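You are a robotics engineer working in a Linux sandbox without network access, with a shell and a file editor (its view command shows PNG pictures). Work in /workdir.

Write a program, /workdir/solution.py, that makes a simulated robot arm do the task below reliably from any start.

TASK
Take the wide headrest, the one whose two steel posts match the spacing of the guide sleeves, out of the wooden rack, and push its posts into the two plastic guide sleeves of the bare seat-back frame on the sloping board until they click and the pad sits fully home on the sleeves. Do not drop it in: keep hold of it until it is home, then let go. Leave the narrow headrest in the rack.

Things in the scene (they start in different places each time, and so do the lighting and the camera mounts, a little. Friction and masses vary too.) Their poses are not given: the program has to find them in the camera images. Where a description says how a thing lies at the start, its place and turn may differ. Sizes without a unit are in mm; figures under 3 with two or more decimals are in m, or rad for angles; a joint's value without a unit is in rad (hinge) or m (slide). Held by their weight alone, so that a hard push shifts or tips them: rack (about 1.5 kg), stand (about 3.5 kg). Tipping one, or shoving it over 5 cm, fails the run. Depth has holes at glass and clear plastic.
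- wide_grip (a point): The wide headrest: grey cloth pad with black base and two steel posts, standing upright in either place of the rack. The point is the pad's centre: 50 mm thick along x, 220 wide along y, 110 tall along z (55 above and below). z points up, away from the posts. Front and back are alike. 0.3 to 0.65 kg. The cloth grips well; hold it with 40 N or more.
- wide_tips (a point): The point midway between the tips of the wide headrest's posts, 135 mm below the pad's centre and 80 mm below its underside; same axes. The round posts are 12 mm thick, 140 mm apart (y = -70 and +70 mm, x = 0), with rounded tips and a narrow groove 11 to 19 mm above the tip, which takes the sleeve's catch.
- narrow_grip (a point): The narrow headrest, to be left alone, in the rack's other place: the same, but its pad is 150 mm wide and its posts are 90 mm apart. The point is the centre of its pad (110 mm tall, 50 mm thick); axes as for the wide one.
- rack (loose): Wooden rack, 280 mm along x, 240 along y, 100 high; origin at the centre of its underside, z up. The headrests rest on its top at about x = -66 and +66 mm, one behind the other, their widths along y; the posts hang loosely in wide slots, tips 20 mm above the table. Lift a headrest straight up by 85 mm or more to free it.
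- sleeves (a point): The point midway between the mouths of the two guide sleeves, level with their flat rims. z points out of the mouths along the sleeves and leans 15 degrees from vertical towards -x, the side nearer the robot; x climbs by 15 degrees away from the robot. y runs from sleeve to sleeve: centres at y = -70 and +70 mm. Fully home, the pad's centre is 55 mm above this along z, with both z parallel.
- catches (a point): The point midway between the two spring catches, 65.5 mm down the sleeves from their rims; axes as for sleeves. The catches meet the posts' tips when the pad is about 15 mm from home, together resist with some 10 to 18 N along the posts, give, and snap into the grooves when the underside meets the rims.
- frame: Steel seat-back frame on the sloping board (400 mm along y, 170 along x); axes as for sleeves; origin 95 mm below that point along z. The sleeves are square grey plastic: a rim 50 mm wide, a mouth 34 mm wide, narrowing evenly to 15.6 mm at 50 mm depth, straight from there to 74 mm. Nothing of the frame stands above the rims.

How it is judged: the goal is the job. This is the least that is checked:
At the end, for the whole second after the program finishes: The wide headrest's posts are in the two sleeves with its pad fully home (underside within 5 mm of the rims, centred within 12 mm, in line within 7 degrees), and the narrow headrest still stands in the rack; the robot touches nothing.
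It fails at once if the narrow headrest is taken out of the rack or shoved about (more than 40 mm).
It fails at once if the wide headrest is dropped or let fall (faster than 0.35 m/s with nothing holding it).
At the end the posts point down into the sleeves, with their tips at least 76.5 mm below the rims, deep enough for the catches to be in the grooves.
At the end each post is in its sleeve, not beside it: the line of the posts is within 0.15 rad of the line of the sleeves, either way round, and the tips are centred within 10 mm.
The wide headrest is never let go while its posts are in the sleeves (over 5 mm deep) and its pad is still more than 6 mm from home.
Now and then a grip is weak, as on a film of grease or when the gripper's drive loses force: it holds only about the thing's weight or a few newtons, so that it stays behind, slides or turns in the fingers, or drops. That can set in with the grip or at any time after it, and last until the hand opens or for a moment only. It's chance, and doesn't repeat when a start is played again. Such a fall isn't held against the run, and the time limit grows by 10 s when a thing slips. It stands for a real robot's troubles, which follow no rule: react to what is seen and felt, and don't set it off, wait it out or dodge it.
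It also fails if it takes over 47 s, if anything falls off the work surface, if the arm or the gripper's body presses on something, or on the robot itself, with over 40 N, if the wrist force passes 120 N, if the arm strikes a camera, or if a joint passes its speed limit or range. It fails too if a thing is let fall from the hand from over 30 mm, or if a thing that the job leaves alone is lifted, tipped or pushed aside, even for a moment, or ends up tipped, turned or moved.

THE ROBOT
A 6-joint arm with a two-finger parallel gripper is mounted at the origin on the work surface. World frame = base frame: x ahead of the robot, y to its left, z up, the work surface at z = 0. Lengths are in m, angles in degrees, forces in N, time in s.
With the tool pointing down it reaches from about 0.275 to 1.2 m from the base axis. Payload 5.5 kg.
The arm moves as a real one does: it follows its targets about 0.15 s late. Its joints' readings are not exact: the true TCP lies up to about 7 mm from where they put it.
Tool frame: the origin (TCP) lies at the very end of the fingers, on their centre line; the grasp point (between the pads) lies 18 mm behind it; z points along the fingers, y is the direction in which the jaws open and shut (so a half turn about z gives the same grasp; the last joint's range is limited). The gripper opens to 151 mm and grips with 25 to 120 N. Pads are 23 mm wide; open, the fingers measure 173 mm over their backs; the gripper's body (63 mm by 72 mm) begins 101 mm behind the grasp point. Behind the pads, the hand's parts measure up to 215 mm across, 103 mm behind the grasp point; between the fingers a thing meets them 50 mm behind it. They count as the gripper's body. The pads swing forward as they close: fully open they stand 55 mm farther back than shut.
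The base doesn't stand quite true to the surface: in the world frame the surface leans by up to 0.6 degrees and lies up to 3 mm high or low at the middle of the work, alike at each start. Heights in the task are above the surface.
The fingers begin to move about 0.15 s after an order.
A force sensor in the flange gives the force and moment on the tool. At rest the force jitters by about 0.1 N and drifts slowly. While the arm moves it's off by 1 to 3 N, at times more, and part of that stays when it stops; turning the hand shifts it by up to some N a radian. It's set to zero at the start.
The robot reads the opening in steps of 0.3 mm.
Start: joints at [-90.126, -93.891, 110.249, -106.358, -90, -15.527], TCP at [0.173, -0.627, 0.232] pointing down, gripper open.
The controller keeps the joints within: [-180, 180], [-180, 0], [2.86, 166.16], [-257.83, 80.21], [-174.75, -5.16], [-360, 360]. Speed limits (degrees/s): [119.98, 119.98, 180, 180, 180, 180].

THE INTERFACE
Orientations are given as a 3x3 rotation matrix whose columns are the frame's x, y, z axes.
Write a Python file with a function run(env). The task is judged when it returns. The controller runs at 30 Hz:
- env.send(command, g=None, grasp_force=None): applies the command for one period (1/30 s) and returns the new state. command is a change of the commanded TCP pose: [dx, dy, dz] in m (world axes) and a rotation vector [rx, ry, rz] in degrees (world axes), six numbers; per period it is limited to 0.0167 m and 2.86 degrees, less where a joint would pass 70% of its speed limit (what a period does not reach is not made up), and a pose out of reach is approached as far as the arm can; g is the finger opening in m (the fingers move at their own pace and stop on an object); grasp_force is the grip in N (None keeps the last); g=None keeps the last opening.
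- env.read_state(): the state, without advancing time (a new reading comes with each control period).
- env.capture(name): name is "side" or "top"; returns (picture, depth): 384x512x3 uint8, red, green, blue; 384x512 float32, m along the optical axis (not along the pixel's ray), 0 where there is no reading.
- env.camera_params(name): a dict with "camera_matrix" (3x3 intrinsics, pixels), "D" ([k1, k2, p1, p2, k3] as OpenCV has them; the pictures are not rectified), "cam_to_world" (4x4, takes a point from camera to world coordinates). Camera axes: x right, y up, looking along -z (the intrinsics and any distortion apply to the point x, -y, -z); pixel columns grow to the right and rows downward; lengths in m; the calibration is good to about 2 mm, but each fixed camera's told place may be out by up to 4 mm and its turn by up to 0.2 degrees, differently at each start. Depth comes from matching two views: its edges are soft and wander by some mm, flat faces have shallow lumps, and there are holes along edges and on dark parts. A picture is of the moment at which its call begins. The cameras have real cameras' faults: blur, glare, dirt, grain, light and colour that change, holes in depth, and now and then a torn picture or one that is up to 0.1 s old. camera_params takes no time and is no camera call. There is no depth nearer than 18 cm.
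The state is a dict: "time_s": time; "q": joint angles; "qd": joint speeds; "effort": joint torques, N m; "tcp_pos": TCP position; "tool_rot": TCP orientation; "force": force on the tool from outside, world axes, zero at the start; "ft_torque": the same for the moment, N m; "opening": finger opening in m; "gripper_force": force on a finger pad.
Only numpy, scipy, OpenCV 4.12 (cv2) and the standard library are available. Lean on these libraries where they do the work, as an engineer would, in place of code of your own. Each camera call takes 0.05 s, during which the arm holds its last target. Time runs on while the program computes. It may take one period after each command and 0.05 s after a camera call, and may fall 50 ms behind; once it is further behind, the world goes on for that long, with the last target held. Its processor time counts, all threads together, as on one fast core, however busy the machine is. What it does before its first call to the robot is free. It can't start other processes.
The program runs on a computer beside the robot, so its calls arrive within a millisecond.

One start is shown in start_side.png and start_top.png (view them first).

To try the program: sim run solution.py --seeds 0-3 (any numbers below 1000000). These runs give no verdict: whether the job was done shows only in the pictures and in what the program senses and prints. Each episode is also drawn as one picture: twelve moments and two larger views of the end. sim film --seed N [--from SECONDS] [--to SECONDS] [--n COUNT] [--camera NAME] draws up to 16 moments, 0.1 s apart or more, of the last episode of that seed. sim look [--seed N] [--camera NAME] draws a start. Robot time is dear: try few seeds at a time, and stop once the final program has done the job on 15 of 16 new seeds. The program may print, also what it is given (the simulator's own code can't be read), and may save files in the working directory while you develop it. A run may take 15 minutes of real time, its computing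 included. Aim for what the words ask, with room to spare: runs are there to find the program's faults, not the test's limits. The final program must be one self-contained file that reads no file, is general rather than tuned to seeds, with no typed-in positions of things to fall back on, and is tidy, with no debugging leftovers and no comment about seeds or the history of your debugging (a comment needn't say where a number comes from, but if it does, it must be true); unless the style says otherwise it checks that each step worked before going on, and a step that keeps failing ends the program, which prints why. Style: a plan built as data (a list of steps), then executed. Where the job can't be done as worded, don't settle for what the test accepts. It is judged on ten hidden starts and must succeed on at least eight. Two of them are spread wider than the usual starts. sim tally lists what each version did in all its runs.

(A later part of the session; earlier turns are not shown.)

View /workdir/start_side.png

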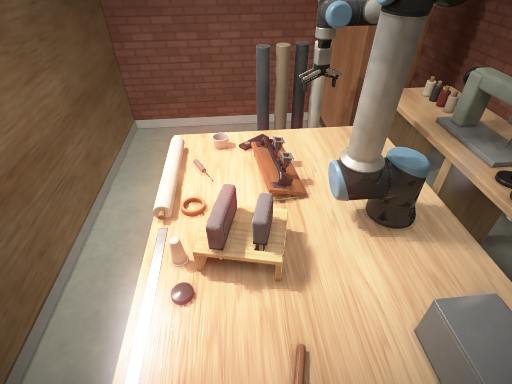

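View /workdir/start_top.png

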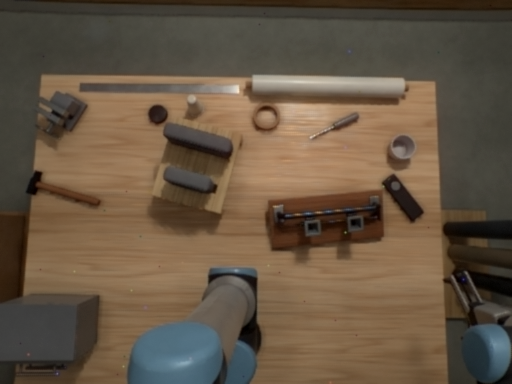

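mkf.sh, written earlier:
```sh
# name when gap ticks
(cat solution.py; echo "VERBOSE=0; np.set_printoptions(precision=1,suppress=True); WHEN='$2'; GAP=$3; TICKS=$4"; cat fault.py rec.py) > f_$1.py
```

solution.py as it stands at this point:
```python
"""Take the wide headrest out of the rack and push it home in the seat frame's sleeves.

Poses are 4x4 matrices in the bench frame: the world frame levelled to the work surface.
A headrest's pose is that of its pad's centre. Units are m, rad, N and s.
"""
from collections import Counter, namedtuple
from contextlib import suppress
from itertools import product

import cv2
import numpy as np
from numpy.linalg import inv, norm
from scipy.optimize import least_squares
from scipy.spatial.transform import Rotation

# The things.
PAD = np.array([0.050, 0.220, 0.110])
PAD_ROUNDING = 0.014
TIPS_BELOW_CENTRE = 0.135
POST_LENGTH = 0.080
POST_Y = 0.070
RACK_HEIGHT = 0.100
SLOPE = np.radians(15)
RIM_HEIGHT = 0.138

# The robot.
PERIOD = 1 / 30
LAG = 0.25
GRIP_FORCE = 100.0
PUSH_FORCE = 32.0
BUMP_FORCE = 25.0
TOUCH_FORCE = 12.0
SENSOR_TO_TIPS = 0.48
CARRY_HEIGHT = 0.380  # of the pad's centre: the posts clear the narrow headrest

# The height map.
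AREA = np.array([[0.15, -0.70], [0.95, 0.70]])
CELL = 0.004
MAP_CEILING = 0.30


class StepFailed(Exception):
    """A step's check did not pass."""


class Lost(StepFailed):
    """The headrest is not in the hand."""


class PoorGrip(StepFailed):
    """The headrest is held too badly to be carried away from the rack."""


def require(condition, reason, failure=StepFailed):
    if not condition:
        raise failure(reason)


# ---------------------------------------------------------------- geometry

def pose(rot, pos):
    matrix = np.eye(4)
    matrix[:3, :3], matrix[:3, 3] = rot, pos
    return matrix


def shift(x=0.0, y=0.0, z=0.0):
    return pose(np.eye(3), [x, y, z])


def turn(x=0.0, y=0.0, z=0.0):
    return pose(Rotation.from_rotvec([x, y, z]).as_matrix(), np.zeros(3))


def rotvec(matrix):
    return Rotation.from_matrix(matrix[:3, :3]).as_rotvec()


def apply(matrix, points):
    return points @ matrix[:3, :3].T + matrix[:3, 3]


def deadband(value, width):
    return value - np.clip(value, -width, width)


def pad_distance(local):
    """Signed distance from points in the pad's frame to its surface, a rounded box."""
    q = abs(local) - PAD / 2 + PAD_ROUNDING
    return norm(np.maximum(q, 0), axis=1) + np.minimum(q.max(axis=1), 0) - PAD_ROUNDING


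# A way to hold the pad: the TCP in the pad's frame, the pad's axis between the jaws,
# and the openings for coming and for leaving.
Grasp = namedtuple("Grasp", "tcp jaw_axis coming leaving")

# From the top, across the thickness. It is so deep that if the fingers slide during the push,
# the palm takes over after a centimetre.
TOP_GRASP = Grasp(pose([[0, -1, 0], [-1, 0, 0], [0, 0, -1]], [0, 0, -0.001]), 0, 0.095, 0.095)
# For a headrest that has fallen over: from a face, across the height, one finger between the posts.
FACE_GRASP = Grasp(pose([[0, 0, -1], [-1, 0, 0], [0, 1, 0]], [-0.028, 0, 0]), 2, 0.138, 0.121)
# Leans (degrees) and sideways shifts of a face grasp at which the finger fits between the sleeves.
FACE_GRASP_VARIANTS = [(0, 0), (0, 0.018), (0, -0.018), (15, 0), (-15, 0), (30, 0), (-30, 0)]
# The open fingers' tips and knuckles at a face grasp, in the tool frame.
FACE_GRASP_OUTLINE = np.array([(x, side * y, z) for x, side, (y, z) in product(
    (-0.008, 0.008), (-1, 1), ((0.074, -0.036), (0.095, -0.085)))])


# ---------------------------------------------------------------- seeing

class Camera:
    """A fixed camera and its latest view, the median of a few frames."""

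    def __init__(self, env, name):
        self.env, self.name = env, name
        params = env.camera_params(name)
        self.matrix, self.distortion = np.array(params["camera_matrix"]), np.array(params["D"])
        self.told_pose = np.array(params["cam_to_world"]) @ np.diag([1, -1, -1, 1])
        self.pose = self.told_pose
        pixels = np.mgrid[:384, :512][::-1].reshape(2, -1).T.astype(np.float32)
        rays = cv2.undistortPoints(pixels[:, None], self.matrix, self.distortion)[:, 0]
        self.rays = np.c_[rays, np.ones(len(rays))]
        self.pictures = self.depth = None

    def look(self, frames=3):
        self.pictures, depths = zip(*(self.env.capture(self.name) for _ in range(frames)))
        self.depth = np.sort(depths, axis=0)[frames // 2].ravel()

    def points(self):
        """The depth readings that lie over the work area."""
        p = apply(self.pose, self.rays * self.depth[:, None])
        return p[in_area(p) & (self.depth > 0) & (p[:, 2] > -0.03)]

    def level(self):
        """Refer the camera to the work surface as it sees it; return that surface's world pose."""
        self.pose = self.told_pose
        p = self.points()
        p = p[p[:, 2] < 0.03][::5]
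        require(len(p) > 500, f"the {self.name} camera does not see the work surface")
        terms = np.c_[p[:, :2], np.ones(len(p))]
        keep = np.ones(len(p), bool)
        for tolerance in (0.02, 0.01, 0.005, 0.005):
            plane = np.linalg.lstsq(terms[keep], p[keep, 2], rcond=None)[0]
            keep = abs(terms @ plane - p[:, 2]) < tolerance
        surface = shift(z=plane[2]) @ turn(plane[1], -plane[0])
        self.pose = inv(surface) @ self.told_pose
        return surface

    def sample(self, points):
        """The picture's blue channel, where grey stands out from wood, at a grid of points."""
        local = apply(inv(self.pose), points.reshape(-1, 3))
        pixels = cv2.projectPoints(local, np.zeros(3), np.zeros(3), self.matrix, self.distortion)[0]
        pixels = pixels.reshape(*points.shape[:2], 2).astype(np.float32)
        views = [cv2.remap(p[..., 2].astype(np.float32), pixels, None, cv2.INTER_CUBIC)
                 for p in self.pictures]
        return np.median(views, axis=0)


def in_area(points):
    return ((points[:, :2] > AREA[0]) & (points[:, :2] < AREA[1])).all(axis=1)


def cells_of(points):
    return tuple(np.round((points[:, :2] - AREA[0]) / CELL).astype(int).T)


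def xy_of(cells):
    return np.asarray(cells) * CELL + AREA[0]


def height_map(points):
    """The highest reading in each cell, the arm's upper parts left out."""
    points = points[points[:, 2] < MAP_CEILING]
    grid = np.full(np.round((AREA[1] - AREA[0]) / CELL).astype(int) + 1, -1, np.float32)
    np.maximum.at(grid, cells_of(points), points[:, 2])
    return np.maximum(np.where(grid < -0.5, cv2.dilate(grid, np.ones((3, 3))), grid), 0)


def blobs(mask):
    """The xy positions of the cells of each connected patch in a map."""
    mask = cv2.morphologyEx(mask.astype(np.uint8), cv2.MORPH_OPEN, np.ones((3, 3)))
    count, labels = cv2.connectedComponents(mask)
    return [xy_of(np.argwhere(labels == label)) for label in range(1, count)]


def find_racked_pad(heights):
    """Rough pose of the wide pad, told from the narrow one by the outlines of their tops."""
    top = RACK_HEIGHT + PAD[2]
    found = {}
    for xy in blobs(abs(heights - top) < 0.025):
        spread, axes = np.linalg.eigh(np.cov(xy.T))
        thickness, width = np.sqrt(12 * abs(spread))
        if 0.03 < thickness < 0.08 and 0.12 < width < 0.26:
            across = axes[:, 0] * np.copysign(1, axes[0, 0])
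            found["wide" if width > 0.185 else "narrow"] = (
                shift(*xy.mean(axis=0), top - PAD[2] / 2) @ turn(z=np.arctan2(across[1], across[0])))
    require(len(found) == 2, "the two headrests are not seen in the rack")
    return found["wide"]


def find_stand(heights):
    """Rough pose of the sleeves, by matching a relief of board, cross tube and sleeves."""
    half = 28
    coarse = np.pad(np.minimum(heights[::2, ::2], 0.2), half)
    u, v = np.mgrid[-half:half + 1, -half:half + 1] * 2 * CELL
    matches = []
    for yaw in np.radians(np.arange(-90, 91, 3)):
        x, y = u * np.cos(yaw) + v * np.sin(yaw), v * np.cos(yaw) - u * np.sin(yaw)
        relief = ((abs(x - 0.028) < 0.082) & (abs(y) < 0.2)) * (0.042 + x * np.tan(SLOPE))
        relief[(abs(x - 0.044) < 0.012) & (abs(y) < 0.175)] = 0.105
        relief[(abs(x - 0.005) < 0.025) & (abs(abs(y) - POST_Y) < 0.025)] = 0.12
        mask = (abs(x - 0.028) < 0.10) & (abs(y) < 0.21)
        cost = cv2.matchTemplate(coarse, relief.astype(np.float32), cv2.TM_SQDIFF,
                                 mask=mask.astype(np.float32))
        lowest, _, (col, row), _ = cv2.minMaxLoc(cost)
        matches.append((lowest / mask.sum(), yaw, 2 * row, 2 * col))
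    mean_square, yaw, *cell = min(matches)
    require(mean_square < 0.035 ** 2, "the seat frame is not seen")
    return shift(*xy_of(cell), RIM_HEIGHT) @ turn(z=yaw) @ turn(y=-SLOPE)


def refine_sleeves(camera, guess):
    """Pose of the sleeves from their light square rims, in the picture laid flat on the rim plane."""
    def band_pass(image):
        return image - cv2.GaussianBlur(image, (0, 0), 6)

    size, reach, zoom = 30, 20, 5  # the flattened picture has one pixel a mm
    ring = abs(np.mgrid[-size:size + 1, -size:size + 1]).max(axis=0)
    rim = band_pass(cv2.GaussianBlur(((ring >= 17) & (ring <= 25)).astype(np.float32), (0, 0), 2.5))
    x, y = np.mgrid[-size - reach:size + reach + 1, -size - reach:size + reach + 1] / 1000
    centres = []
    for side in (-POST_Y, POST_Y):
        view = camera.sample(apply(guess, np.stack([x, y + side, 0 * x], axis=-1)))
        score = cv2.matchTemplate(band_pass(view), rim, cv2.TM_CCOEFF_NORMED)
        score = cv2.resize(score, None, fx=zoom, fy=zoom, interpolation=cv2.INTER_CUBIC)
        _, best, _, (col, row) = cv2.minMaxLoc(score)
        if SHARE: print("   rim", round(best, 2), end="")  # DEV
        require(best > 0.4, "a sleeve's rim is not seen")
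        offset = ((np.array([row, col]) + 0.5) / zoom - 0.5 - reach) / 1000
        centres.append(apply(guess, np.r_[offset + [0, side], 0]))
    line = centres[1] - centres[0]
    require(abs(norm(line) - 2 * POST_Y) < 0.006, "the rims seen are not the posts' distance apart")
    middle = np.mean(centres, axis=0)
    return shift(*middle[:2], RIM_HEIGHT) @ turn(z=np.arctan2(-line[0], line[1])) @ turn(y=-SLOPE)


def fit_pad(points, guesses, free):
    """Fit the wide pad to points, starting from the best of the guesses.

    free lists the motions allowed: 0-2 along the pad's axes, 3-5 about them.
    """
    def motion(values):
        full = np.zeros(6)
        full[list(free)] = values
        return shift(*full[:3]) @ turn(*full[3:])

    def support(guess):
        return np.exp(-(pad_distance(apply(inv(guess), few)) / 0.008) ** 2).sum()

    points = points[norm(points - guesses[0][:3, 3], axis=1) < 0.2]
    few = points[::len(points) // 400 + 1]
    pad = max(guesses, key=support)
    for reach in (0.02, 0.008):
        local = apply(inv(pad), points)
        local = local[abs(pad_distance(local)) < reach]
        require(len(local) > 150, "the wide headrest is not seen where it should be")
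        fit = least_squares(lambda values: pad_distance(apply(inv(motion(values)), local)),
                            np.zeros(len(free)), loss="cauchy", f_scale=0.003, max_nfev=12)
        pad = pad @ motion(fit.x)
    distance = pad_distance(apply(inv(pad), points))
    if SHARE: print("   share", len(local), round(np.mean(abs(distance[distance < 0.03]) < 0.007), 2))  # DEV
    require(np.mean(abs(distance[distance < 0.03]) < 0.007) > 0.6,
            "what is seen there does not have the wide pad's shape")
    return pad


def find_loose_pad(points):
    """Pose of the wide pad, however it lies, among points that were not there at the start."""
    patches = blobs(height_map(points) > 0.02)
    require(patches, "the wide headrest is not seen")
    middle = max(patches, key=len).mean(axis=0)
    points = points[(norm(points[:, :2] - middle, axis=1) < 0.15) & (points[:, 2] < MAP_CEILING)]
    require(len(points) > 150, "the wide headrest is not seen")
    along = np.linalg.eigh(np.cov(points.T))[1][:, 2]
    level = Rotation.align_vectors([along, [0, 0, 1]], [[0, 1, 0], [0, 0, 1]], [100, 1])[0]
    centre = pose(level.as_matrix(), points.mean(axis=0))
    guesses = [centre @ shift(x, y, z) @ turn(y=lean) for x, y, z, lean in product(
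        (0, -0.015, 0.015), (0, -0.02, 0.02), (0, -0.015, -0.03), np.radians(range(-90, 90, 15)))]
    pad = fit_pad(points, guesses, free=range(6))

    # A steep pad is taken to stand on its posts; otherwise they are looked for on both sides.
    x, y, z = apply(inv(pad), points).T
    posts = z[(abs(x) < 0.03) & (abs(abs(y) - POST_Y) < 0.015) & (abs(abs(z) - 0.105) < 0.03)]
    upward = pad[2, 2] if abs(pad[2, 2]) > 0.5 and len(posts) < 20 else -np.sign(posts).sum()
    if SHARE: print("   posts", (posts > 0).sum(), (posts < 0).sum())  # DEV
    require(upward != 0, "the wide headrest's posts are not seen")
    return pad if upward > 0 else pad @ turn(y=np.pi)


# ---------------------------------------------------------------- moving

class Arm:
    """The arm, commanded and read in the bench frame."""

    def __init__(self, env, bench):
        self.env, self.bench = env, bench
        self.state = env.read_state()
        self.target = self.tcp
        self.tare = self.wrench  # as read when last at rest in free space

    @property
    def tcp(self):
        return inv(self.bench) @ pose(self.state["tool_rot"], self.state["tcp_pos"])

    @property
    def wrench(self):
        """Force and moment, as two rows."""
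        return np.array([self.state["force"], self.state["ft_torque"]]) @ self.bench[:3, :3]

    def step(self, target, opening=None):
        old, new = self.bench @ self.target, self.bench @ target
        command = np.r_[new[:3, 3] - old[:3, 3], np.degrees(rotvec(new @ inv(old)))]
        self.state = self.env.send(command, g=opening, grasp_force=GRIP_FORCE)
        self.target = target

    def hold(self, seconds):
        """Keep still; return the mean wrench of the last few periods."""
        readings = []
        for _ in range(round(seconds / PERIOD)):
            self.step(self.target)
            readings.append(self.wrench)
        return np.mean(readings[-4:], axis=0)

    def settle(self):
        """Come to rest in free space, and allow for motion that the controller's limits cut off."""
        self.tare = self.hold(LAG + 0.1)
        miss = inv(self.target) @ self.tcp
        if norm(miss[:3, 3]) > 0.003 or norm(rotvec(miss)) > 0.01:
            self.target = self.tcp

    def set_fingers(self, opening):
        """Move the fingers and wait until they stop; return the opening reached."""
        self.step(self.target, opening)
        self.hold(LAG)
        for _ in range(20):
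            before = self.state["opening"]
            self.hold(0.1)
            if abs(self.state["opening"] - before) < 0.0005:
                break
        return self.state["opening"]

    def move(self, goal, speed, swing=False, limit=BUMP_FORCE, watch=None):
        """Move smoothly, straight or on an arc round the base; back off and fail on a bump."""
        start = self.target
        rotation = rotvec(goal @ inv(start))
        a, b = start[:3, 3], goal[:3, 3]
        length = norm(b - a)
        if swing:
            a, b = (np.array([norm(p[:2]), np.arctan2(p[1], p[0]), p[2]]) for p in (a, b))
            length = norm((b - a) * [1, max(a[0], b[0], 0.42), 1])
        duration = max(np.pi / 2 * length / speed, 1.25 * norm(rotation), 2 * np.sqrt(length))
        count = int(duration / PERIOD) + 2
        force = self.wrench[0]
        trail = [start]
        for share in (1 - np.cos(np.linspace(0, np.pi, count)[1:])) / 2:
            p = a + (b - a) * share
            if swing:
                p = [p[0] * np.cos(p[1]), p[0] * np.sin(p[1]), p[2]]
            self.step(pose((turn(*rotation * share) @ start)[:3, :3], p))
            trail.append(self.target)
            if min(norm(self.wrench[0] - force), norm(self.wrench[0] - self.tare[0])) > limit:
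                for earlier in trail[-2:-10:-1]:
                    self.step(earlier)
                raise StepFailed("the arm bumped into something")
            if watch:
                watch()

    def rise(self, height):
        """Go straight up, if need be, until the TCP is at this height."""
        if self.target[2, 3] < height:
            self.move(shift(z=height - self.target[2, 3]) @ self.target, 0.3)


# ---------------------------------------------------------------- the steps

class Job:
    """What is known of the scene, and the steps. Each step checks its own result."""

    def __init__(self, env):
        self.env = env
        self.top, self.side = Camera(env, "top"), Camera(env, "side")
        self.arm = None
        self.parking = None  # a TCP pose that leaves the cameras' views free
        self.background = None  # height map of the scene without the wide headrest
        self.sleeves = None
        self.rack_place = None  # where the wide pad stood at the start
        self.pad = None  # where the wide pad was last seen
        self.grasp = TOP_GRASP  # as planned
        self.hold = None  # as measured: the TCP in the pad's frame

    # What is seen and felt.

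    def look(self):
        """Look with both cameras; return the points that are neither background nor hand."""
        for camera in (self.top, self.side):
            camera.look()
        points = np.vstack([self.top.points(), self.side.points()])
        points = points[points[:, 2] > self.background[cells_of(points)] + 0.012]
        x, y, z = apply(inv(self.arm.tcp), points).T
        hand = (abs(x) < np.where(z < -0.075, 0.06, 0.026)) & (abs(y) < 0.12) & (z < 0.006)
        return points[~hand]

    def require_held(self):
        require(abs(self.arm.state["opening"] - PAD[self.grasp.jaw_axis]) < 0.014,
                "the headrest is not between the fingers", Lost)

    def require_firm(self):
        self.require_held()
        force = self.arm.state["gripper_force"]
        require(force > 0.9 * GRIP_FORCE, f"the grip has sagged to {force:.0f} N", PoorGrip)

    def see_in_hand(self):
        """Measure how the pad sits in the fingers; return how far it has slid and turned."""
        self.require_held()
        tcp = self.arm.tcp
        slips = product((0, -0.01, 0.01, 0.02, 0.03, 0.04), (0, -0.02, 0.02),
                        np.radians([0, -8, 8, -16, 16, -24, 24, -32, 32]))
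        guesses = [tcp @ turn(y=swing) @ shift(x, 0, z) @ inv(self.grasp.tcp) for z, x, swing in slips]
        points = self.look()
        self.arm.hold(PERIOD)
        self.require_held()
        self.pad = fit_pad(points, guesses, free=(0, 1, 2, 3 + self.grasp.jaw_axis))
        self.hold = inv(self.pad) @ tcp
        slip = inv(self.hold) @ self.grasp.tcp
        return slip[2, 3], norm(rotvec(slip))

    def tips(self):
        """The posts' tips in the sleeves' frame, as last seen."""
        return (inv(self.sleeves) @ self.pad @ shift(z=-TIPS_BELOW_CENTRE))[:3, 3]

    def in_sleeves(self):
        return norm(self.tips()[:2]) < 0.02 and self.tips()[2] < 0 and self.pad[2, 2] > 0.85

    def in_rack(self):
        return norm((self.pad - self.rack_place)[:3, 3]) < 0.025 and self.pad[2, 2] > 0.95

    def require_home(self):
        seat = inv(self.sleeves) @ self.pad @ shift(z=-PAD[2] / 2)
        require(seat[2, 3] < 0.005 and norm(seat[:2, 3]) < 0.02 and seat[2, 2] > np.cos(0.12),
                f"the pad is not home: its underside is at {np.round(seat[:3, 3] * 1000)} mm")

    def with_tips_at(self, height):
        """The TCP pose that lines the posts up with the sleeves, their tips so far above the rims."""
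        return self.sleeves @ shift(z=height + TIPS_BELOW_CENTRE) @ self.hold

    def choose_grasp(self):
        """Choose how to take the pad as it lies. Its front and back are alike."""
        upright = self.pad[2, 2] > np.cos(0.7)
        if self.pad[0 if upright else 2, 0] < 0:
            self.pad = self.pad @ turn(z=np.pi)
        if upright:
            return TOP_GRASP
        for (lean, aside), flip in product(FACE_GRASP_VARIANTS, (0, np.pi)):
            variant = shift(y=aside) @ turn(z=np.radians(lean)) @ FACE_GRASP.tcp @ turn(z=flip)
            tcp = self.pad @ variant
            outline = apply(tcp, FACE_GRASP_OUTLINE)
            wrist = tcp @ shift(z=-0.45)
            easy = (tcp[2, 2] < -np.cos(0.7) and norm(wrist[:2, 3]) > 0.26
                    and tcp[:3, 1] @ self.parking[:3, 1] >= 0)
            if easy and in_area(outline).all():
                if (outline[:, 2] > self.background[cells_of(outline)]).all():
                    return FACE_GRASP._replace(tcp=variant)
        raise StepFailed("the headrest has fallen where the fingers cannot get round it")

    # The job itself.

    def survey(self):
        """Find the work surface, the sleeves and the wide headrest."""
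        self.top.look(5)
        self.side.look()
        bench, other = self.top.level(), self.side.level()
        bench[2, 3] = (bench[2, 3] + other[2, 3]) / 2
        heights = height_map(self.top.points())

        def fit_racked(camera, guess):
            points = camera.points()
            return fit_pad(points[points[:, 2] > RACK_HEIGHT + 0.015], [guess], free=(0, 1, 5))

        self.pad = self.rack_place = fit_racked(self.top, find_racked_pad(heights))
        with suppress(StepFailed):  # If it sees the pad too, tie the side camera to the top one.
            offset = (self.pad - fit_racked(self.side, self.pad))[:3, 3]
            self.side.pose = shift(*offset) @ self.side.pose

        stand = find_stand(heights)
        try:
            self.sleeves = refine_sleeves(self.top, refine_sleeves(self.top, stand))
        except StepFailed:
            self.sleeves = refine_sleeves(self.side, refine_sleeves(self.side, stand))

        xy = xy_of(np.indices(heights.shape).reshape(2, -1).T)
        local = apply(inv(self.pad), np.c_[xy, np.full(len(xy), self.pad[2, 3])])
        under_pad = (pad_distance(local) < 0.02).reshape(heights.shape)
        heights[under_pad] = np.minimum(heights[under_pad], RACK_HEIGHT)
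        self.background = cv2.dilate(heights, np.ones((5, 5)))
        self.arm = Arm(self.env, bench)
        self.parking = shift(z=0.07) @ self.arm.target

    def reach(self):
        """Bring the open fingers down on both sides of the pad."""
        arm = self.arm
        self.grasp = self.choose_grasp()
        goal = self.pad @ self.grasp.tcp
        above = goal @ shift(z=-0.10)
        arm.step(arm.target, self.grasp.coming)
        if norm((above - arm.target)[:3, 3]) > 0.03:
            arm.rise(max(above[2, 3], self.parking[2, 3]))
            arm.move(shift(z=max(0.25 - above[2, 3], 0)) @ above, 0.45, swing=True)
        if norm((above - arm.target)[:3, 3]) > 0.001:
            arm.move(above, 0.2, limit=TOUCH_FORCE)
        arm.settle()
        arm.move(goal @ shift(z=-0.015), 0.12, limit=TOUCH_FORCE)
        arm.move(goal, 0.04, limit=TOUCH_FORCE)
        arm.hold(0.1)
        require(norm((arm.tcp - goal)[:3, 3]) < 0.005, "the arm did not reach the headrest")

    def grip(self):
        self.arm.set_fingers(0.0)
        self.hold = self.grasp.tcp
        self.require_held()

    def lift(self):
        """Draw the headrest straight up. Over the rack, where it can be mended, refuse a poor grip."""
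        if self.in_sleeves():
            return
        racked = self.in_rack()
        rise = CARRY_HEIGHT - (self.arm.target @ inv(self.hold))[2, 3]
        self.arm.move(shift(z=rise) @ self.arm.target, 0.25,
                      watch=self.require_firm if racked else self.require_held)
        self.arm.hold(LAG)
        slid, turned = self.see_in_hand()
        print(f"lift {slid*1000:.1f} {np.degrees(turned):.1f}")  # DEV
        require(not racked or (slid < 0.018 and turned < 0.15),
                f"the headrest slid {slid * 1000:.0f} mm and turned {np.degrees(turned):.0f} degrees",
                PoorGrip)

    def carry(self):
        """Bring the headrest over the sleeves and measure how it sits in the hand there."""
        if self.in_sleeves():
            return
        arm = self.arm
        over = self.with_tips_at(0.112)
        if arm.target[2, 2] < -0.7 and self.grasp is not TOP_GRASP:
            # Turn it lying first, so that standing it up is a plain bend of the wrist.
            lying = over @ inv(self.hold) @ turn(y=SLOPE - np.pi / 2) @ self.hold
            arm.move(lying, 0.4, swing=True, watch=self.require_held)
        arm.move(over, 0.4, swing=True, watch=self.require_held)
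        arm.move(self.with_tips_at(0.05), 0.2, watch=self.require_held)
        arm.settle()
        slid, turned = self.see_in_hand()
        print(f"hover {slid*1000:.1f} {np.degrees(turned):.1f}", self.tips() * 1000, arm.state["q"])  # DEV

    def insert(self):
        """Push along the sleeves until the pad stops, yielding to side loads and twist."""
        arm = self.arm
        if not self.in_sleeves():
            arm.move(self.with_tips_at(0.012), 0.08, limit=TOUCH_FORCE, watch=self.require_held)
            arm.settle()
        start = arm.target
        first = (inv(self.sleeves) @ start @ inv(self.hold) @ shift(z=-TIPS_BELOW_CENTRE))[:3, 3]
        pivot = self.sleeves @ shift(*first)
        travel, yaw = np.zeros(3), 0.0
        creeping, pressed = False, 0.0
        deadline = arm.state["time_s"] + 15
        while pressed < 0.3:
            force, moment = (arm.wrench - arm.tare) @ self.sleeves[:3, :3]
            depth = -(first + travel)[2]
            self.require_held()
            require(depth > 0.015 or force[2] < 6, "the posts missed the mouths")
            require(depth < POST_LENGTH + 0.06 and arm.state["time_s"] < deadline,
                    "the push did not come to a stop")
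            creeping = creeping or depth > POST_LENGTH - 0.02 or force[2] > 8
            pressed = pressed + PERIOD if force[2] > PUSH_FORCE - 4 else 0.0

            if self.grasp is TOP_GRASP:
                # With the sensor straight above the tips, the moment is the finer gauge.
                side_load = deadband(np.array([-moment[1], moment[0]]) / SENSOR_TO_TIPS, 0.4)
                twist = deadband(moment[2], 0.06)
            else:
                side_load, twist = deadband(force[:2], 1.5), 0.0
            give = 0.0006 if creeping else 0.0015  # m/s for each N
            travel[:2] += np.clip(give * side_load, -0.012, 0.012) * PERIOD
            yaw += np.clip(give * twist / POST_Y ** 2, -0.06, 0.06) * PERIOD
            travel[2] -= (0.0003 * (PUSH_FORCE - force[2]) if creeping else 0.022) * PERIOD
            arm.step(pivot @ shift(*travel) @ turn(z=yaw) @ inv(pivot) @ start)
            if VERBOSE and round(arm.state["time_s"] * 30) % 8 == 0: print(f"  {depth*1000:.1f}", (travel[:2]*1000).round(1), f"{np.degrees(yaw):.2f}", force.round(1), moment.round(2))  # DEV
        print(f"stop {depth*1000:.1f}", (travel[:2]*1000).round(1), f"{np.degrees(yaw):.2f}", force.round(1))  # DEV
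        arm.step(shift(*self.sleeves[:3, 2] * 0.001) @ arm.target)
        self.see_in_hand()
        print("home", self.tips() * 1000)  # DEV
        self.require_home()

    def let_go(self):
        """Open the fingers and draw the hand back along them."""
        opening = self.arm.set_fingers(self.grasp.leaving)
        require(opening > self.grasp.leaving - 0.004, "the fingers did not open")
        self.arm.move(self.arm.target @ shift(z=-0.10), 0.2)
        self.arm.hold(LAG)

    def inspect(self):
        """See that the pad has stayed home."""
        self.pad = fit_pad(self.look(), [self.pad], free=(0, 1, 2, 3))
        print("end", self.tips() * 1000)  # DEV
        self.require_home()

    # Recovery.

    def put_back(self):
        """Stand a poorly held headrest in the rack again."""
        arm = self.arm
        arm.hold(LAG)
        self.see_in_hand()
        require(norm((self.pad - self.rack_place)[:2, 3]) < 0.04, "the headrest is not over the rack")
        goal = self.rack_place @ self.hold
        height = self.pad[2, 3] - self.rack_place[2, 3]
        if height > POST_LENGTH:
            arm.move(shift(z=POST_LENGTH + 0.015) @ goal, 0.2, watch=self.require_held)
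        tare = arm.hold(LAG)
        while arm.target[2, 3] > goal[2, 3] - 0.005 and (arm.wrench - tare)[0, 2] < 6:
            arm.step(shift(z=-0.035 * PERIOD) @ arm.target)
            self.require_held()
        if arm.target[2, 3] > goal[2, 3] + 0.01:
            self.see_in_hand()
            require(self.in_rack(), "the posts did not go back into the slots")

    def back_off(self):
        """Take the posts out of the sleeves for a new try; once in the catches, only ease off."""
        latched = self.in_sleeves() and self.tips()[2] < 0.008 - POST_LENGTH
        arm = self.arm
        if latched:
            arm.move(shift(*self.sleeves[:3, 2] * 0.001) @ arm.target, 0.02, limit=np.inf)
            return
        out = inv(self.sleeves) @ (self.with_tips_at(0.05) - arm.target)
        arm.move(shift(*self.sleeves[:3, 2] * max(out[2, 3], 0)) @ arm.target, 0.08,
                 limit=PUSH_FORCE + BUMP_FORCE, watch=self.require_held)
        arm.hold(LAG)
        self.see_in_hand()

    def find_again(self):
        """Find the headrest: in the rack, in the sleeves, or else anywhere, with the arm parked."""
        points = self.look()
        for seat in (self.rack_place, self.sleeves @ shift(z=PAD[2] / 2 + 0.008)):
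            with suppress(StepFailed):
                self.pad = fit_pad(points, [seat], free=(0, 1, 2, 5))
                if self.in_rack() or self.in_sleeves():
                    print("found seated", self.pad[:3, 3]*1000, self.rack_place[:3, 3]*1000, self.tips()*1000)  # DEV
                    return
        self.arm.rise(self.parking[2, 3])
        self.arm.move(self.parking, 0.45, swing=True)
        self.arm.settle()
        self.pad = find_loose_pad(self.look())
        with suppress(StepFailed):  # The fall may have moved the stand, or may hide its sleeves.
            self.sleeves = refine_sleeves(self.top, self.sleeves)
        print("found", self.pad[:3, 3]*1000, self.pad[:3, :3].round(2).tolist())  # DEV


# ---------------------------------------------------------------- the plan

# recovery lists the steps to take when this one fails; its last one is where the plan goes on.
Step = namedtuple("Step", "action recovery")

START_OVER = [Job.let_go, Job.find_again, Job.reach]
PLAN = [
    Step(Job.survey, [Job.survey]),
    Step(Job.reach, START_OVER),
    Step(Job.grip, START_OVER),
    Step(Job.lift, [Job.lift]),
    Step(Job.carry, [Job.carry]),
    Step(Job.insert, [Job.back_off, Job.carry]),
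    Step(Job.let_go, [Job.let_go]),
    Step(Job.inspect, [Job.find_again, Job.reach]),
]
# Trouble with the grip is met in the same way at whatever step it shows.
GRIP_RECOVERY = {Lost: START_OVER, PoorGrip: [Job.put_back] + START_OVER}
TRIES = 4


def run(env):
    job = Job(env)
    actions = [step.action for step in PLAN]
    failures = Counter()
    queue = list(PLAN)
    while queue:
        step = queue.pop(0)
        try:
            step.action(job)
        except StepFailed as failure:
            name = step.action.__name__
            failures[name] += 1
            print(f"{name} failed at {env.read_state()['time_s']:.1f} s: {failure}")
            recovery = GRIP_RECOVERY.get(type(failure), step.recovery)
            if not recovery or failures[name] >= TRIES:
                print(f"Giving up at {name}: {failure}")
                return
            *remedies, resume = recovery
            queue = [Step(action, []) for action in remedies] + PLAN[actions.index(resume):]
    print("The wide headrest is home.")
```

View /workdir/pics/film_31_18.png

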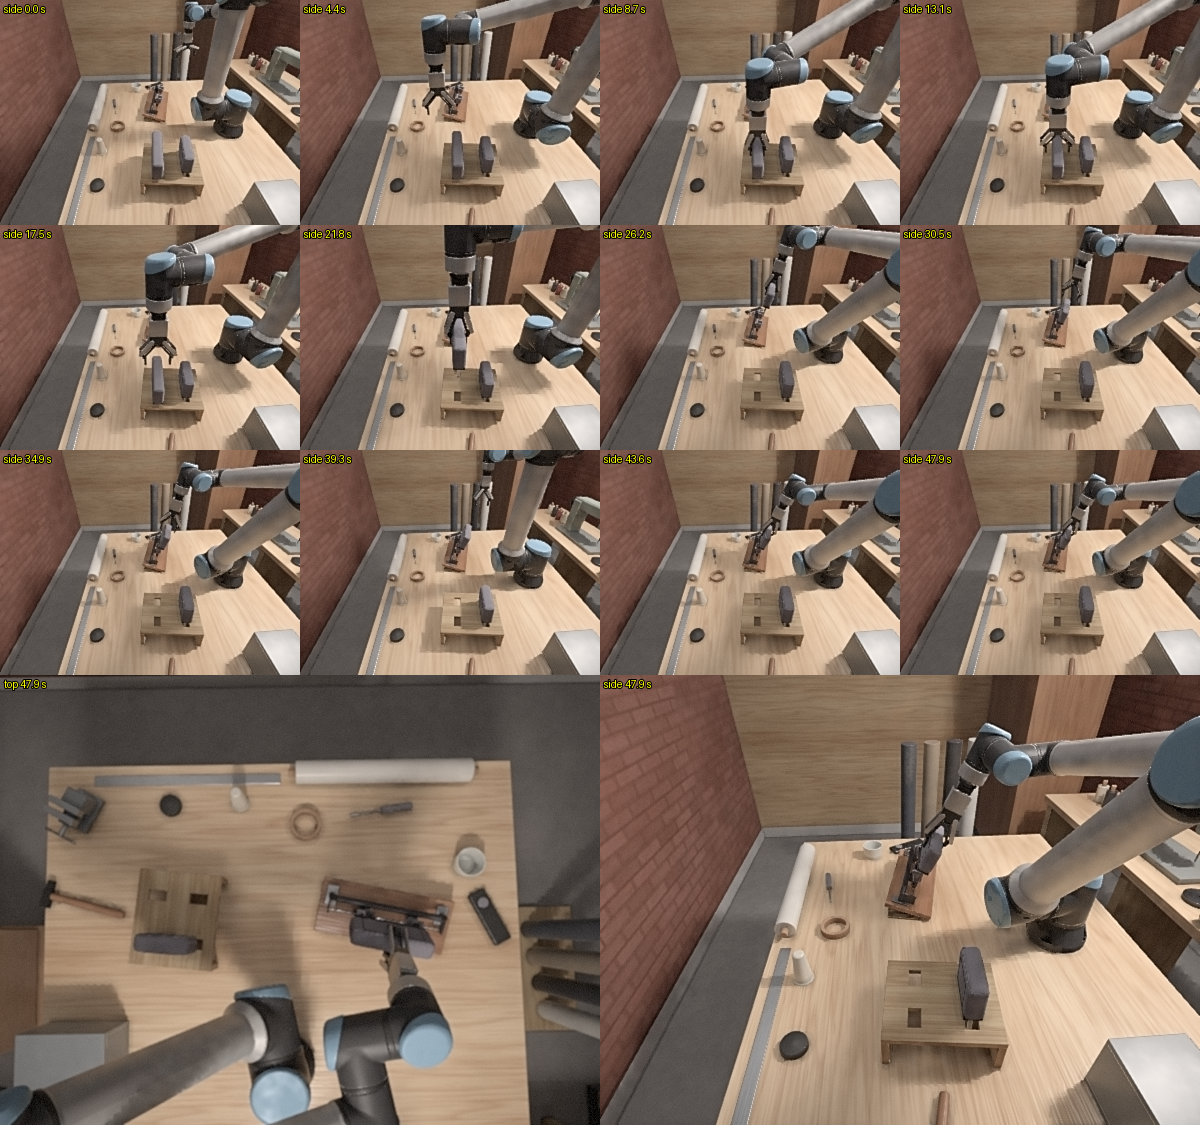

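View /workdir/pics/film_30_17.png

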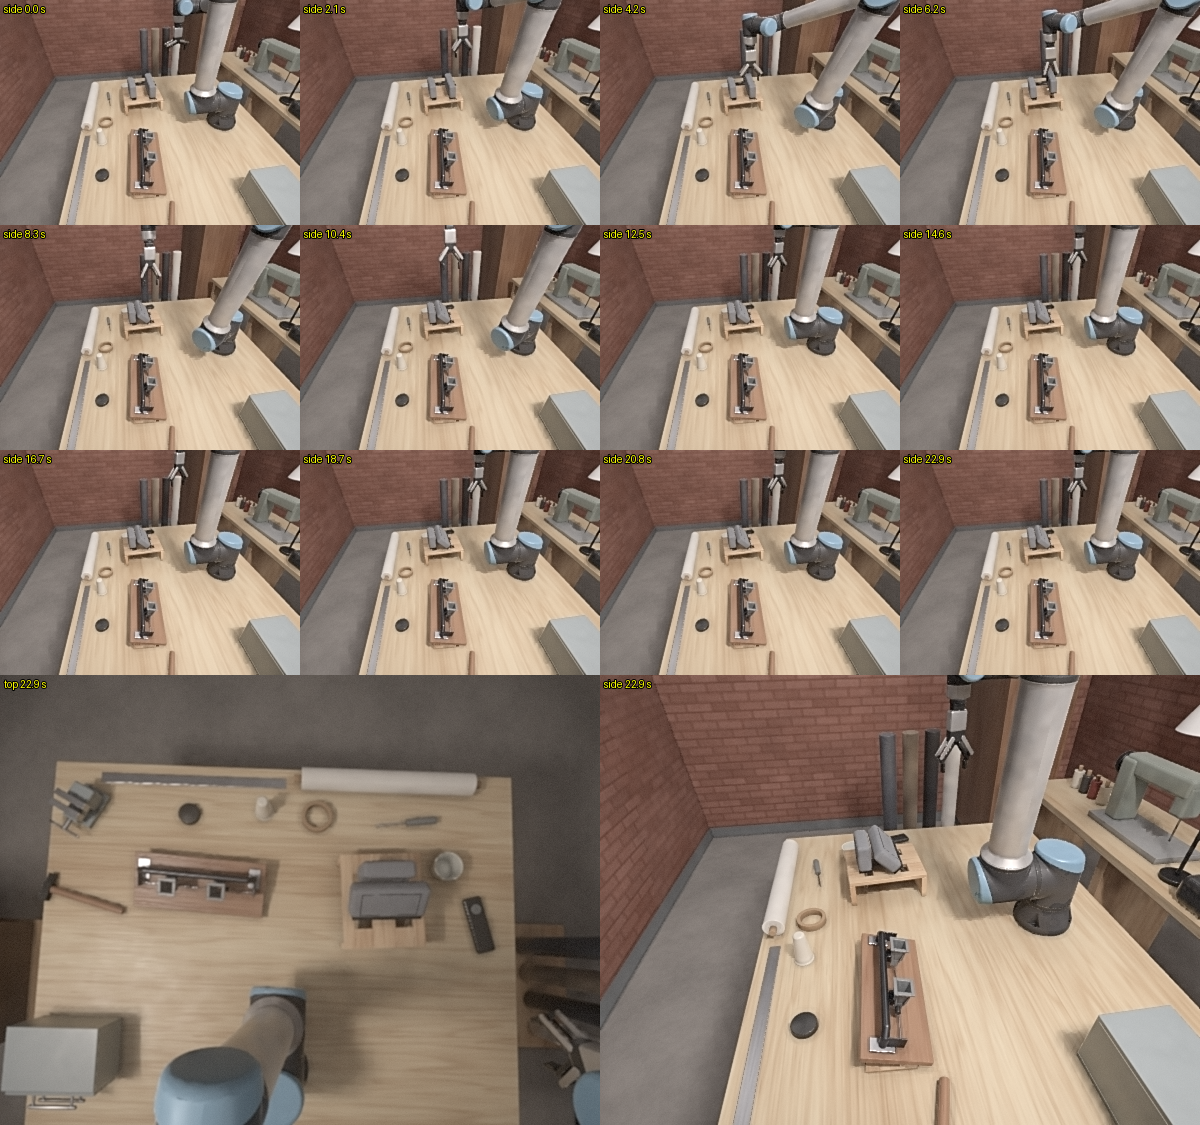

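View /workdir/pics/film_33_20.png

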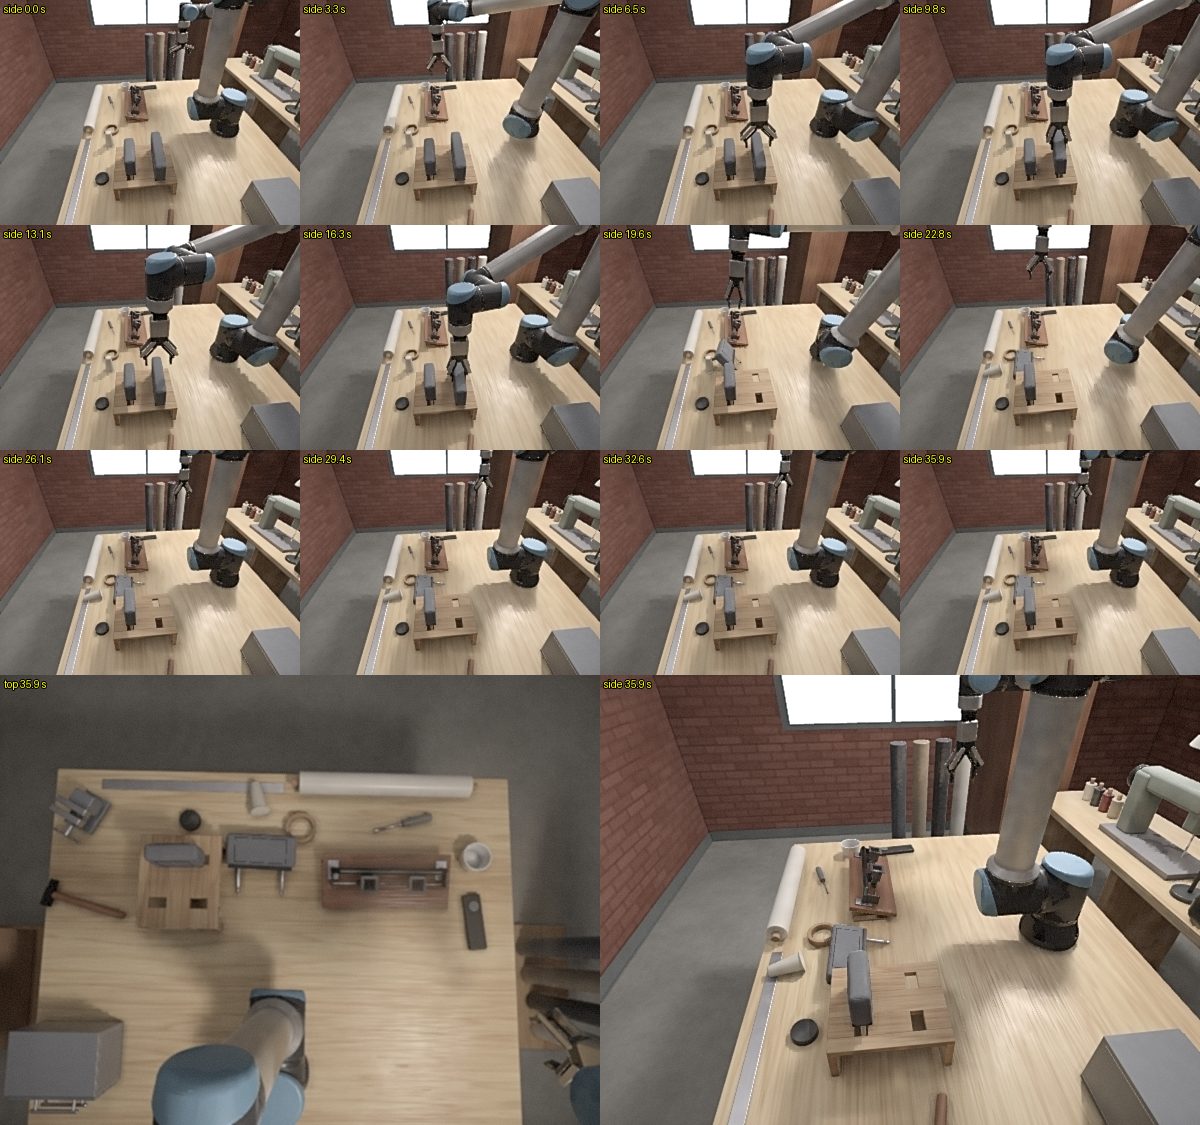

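```bash
cd /workdir; for t in 26.0 29.0 32.0 35.6 39.5; do sim film --seed 18 --from $t --to $t --n 1 --camera top;  done; python3 -c "
import cv2,glob
for f in sorted(glob.glob('pics/part_*_18.png')): print(f,cv2.imread(f).shape)"
```

```text
picture: /workdir/pics/part_2_18.png
picture: /workdir/pics/part_3_18.png
picture: /workdir/pics/part_4_18.png
picture: /workdir/pics/part_5_18.png
picture: /workdir/pics/part_6_18.png
pics/part_2_18.png (450, 1200, 3)
pics/part_3_18.png (450, 1200, 3)
pics/part_4_18.png (450, 1200, 3)
pics/part_5_18.png (450, 1200, 3)
pics/part_6_18.png (450, 1200, 3)
```

```bash
cd /workdir; python3 -c "
import cv2,glob,numpy as np
ims=[cv2.resize(cv2.imread(f)[185:315,295:475],None,fx=3.5,fy=3.5,interpolation=cv2.INTER_CUBIC) for f in sorted(glob.glob('pics/part_*_18.png'))]
for i in ims:
  for y in range(0,455,50): cv2.line(i,(0,y),(630,y),(0,255,0),1)
ims.append(ims[0]*0); cv2.imwrite('pics/c.png',np.vstack([np.hstack(ims[:3]),np.hstack(ims[3:])]))"
```

View /workdir/pics/c.png

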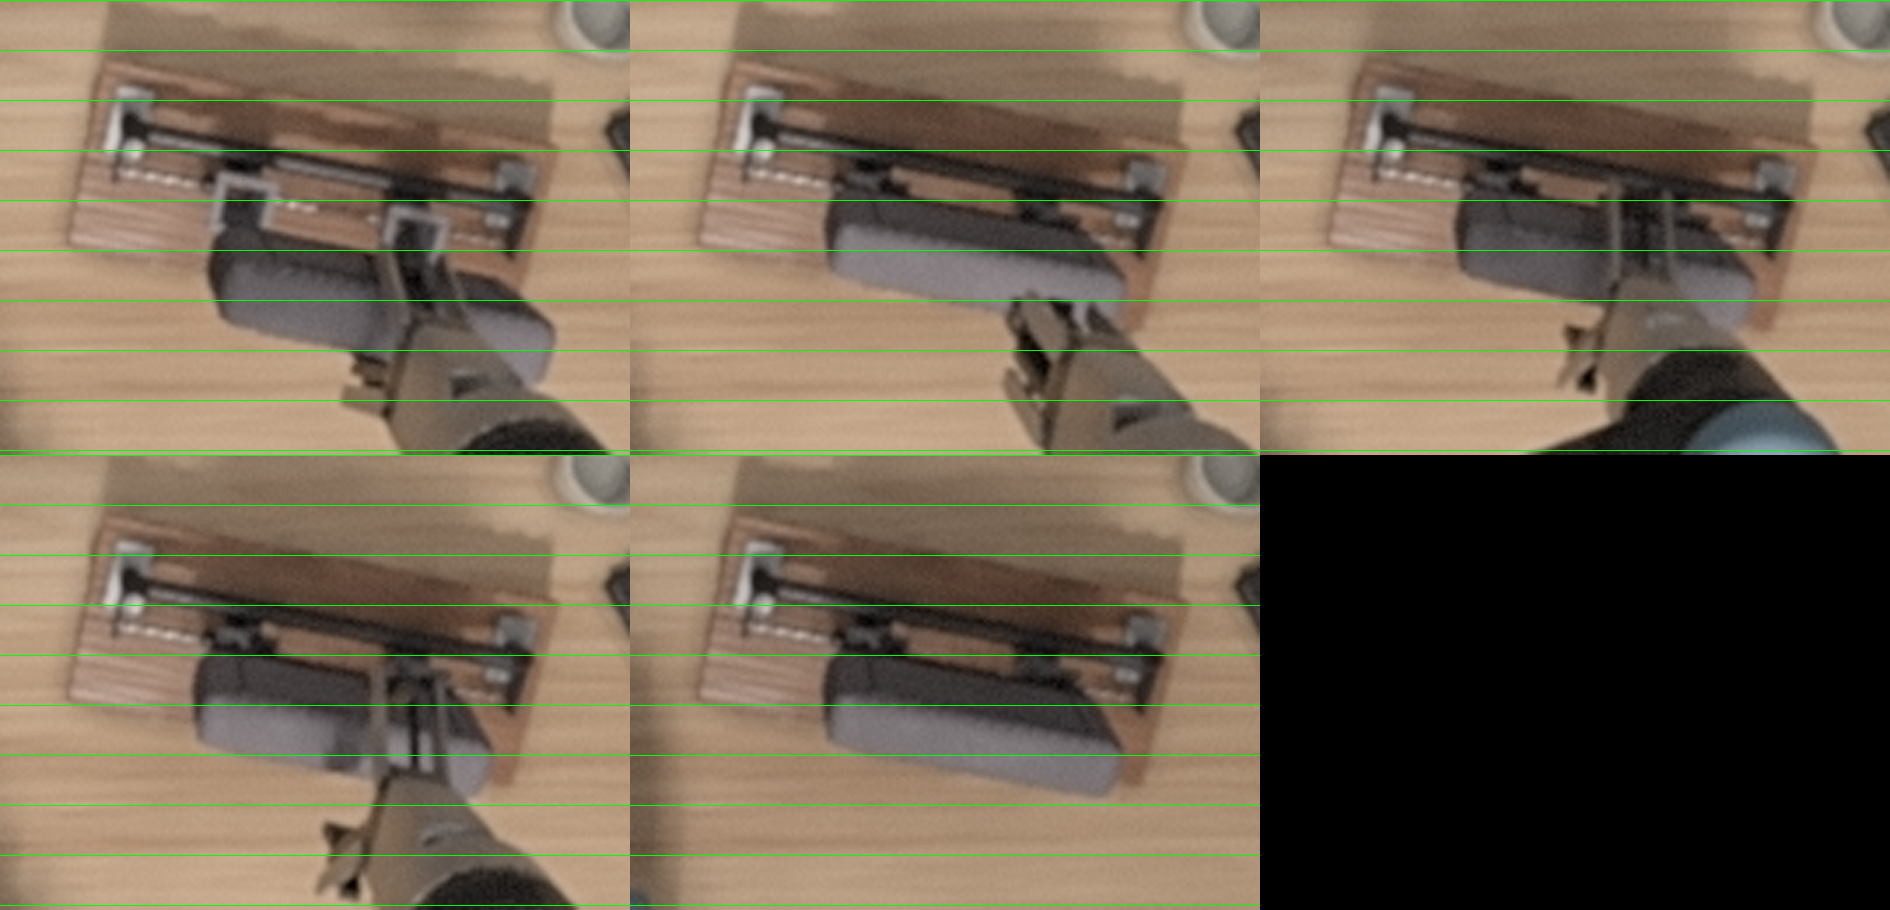

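```bash
cd /workdir; python3 - <<'E'
s=open('solution.py').read()
def rep(a,b):
    global s
    assert s.count(a)==1,(s.count(a),a); s=s.replace(a,b)
a=s.index("# A way to hold the pad:"); b=s.index("# ---------------------------------------------------------------- seeing")
s=s[:a]+'''# A way to hold the pad: the TCP in the pad's frame, the pad's axis between the jaws,
# and the openings for coming and for leaving.
Grasp = namedtuple("Grasp", "tcp jaw_axis coming leaving")
THICKNESS, HEIGHT = 0, 2

# From the top, and so deep that if the fingers slide during the push, the palm soon takes over.
TOP_GRASP = Grasp(pose([[0, -1, 0], [-1, 0, 0], [0, 0, -1]], [0, 0, -0.001]), THICKNESS, 0.095, 0.095)

# For a headrest that has fallen over: from a face, with one finger between the posts.
# It may lean or lie aside only so far that this finger still fits between the sleeves.
FACE_TCP = pose([[0, 0, -1], [-1, 0, 0], [0, 1, 0]], [-0.028, 0, 0])
FACE_GRASPS = [
    Grasp(shift(y=aside) @ turn(z=np.radians(lean)) @ FACE_TCP @ turn(z=flip), HEIGHT, 0.138, 0.121)
    for lean, aside in ((0, 0), (0, 0.018), (0, -0.018), (15, 0), (-15, 0), (30, 0), (-30, 0))
    for flip in (0, np.pi)]


def finger_outline(opening):
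    """The fingers' tips and knuckles in the tool frame. They swing back as they open."""
    half = opening / 2
    back = FINGER_LINK - np.sqrt(FINGER_LINK ** 2 - half ** 2)
    return np.array([(x, side * y, z) for x, side, (y, z) in product(
        (-0.008, 0.008), (-1, 1), ((half + 0.005, -back), (half + 0.026, -back - 0.05)))])


'''+s[b:]
rep("SENSOR_TO_TIPS = 0.48\n","SENSOR_TO_TIPS = 0.48\nTCP_TO_WRIST = 0.45\nFINGER_LINK = 0.080\nMAX_TILT = np.radians(48)  # of the hand when it picks the headrest up\n")
rep("        self.hold = None  # as measured: the TCP in the pad's frame","        self.hold = TOP_GRASP.tcp  # as measured: the TCP in the pad's frame")
rep("norm(self.tips()[:2]) < 0.02 and","norm(self.tips()[:2]) < 0.025 and")
a=s.index("    def require_home"); b=s.index("    def with_tips_at")
s=s[:a]+'''    def require_home(self):
        """A pad that leans in the sleeves shows as one that is off centre along x."""
        error = inv(self.sleeves @ shift(z=PAD[2] / 2)) @ self.pad
        x, y, z = error[:3, 3]
        require(z < 0.005 and abs(x) < 0.010 and abs(y) < 0.015 and error[2, 2] > np.cos(0.12),
                f"the pad is {z * 1000:.0f} mm from home, {np.hypot(x, y) * 1000:.0f} mm off centre")

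'''+s[b:]
a=s.index("    def choose_grasp"); b=s.index("    # The job itself.")
s=s[:a]+'''    def has_room(self, grasp):
        """Whether the arm can take the pad that way without straining or touching anything."""
        tcp = self.pad @ grasp.tcp
        fingers = apply(tcp, finger_outline(grasp.coming))
        wrist = tcp @ shift(z=-TCP_TO_WRIST)
        return (tcp[2, 2] < -np.cos(MAX_TILT) and norm(wrist[:2, 3]) > 0.26 and in_area(fingers).all()
                and (fingers[:, 2] > self.background[cells_of(fingers)]).all())

    def choose_grasp(self):
        """Choose how to take the pad as it lies."""
        if self.in_sleeves():
            # Close the fingers on the sleeves' line, which stands a leaning pad straight.
            # Across the jaws, the last hold measured is the error of the arm's readings here.
            _, y, z = apply(inv(self.sleeves), self.pad[:3, 3])
            self.pad = self.sleeves @ shift(0, y, z)
            error = self.hold[0, 3] if self.grasp.jaw_axis == THICKNESS else 0.0
            return TOP_GRASP._replace(tcp=shift(x=error) @ TOP_GRASP.tcp, coming=0.125)

        upright = self.pad[2, 2] > np.cos(MAX_TILT)
        if self.pad[0 if upright else 2, 0] < 0:  # Front and back are alike.
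            self.pad = self.pad @ turn(z=np.pi)
        if self.in_rack():
            return TOP_GRASP
        least_turned = [grasp for grasp in FACE_GRASPS
                        if (self.pad @ grasp.tcp)[:3, 1] @ self.parking[:3, 1] >= 0]
        grasps = list(filter(self.has_room, [TOP_GRASP] if upright else least_turned))
        require(grasps, "the headrest has fallen where the fingers cannot get round it")
        return grasps[0]

'''+s[b:]
rep('''        """Draw the headrest straight up. Over the rack, where it can be mended, refuse a poor grip."""''',
'''        """Draw the headrest up. Over the rack, where it can be mended, refuse a poor grip."""''')
rep('''        self.arm.move(shift(z=rise) @ self.arm.target, 0.25,''','''        way = self.pad[:3, 2] if self.grasp.jaw_axis == THICKNESS else np.array([0, 0, 1])
        self.arm.move(shift(*way * rise / way[2]) @ self.arm.target, 0.25,''')
rep("if arm.target[2, 2] < -0.7 and self.grasp is not TOP_GRASP:","if self.grasp.jaw_axis == HEIGHT and arm.target[2, 2] < -0.6:")
rep("if self.grasp is TOP_GRASP:","if self.grasp.jaw_axis == THICKNESS:")
rep('''        arm.move(over, 0.4, swing=True, watch=self.require_held)
''','''        near_base = norm((arm.target + over)[:2, 3] / 2) < 0.45
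        arm.move(over, 0.38, swing=near_base, watch=self.require_held)
''')
rep('''            arm.step(shift(z=-0.035 * PERIOD) @ arm.target)
''','''            speed = 0.035 if arm.target[2, 3] > goal[2, 3] + 0.008 else 0.015
            arm.step(shift(z=-speed * PERIOD) @ arm.target)
''')
rep('''        with suppress(StepFailed):  # The fall may''','''        self.background = np.minimum(self.background, widen(height_map(self.top.points())))
        with suppress(StepFailed):  # The fall may''')
rep("self.background = cv2.dilate(heights, np.ones((5, 5)))","self.background = widen(heights)")
rep('''def blobs(mask):''','''def widen(heights):
    return cv2.dilate(heights, np.ones((5, 5)))


def blobs(mask):''')
open('solution.py','w').write(s)
E
sed -i 's/\[.0016,0/[.0021,0/' fault.py
sh mkf.sh sleeve 'lat>0.2 and p[2]<0.275' 0.07 20; sh mkf.sh miss 'lat>0.2 and p[2]<0.29' -2 10;  sh mkf.sh carry 'lat>0.10' 0.056 12;  sh mkf.sh slide 'c[2]>0' 0.054 7
(sim run f_sleeve.py --seeds 18;  sim run f_miss.py --seeds 19; sim run f_carry.py --seeds 20; sim run f_slide.py --seeds 21) | grep -v '^1 run'
```

```text
seed 18: ran (25.7 s, 0.23 s of it while the program computed)
  peaks (forces smoothed over 0.04 s; joint_speed as a share of its limit): {'wrist_N': 31.14, 'joint_speed': 0.38}
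  printed:
    lift 1.1 0.5
    hover -0.3 0.5 [-8.3  5.9 51.1] [ -73.  -124.2  125.1  -97.7  -76.1   29.9]
    FAULT at 15.27
    insert failed at 15.6 s: the headrest is not between the fingers
    found seated [ 400.3 -298.2  187.9] [517.6 306.9 155. ] [-10.3   1.2 -80.5]
    stop 82.6 [-2.3  1.5] -0.04 [-3.1  0.6 29.2]
    home [  0.9   1.  -80.7]
    end [ -0.9   1.3 -81.6]
    The wide headrest is home.
seed 18 drawn, picture: /workdir/pics/film_34_18.png
seed 19: ran (45.78 s, 0.24 s of it while the program computed)
  peaks (forces smoothed over 0.04 s; joint_speed as a share of its limit): {'wrist_N': 29.26, 'joint_speed': 0.38}
  printed:
    lift failed at 8.3 s: the grip has sagged to 32 N
    found seated [638.  276.6 154.9] [638.  276.6 155. ] [-87.2 510.7 -98.9]
    lift failed at 15.1 s: the grip has sagged to 68 N
    found seated [636.9 276.8 154.9] [638.  276.6 155. ] [-88.3 510.7 -98.6]
    lift -0.3 0.7
    hover 1.4 0.6 [-4.2  3.2 48. ] [ -47.7 -113.1  120.7 -109.7  -80.1   55.8]
    FAULT at 30.07
    insert failed at 31.0 s: the posts missed the mouths
    hover 1.9 0.2 [ 1.7  3.7 48.3] [ -47.6 -112.4  120.1 -109.6  -79.9   55.8]
    stop 82.9 [-1.5 -1. ] 0.00 [-2.7  1.8 30.4]
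    home [  0.9  -3.3 -79.8]
    end [ -0.2  -2.1 -80. ]
    The wide headrest is home.
seed 19 drawn, picture: /workdir/pics/film_35_19.png
seed 20: ran (44.77 s, 0.37 s of it while the program computed)
  peaks (forces smoothed over 0.04 s; joint_speed as a share of its limit): {'wrist_N': 29.7, 'joint_speed': 0.49}
  printed:
    lift -1.0 0.4
    FAULT at 11.05
    carry failed at 11.8 s: the headrest is not between the fingers
    found [624.1  58.6  23.8] [[0.01, -0.13, 0.99], [0.0, 0.99, 0.13], [-1.0, 0.0, 0.01]]
    lift -0.5 0.7
    hover -4.4 0.6 [ 3.8 -6.1 49.9] [ -31.6  -57.4   74.7  -35.4 -120.5  -99.7]
    stop 83.0 [-0.  -0.5] 0.00 [-0.7  1.4 33.2]
    home [  1.6  -3.  -80.4]
    end [  0.8  -2.1 -80.1]
    The wide headrest is home.
seed 20 drawn, picture: /workdir/pics/film_36_20.png
seed 21: ran (28.46 s, 0.26 s of it while the program computed)
  peaks (forces smoothed over 0.04 s; joint_speed as a share of its limit): {'wrist_N': 37.05, 'joint_speed': 0.42}
  printed:
    FAULT at 5.89
    lift failed at 6.1 s: the grip has sagged to 29 N
    found seated [ 463.8 -246.6  153.9] [ 463.6 -246.8  155. ] [ -40.3 -461.  -112.5]
    lift -0.4 0.1
    hover 0.6 1.1 [-0.6 -3.9 48.8] [   7.3 -113.6  121.1 -112.5  -94.5  108.7]
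    stop 82.9 [-3.1 -1. ] 0.01 [-0.3  1.5 28.8]
    home [ -0.5  -1.5 -79.7]
    end [ -1.4  -0.8 -79.9]
    The wide headrest is home.
seed 21 drawn, picture: /workdir/pics/film_37_21.png
```

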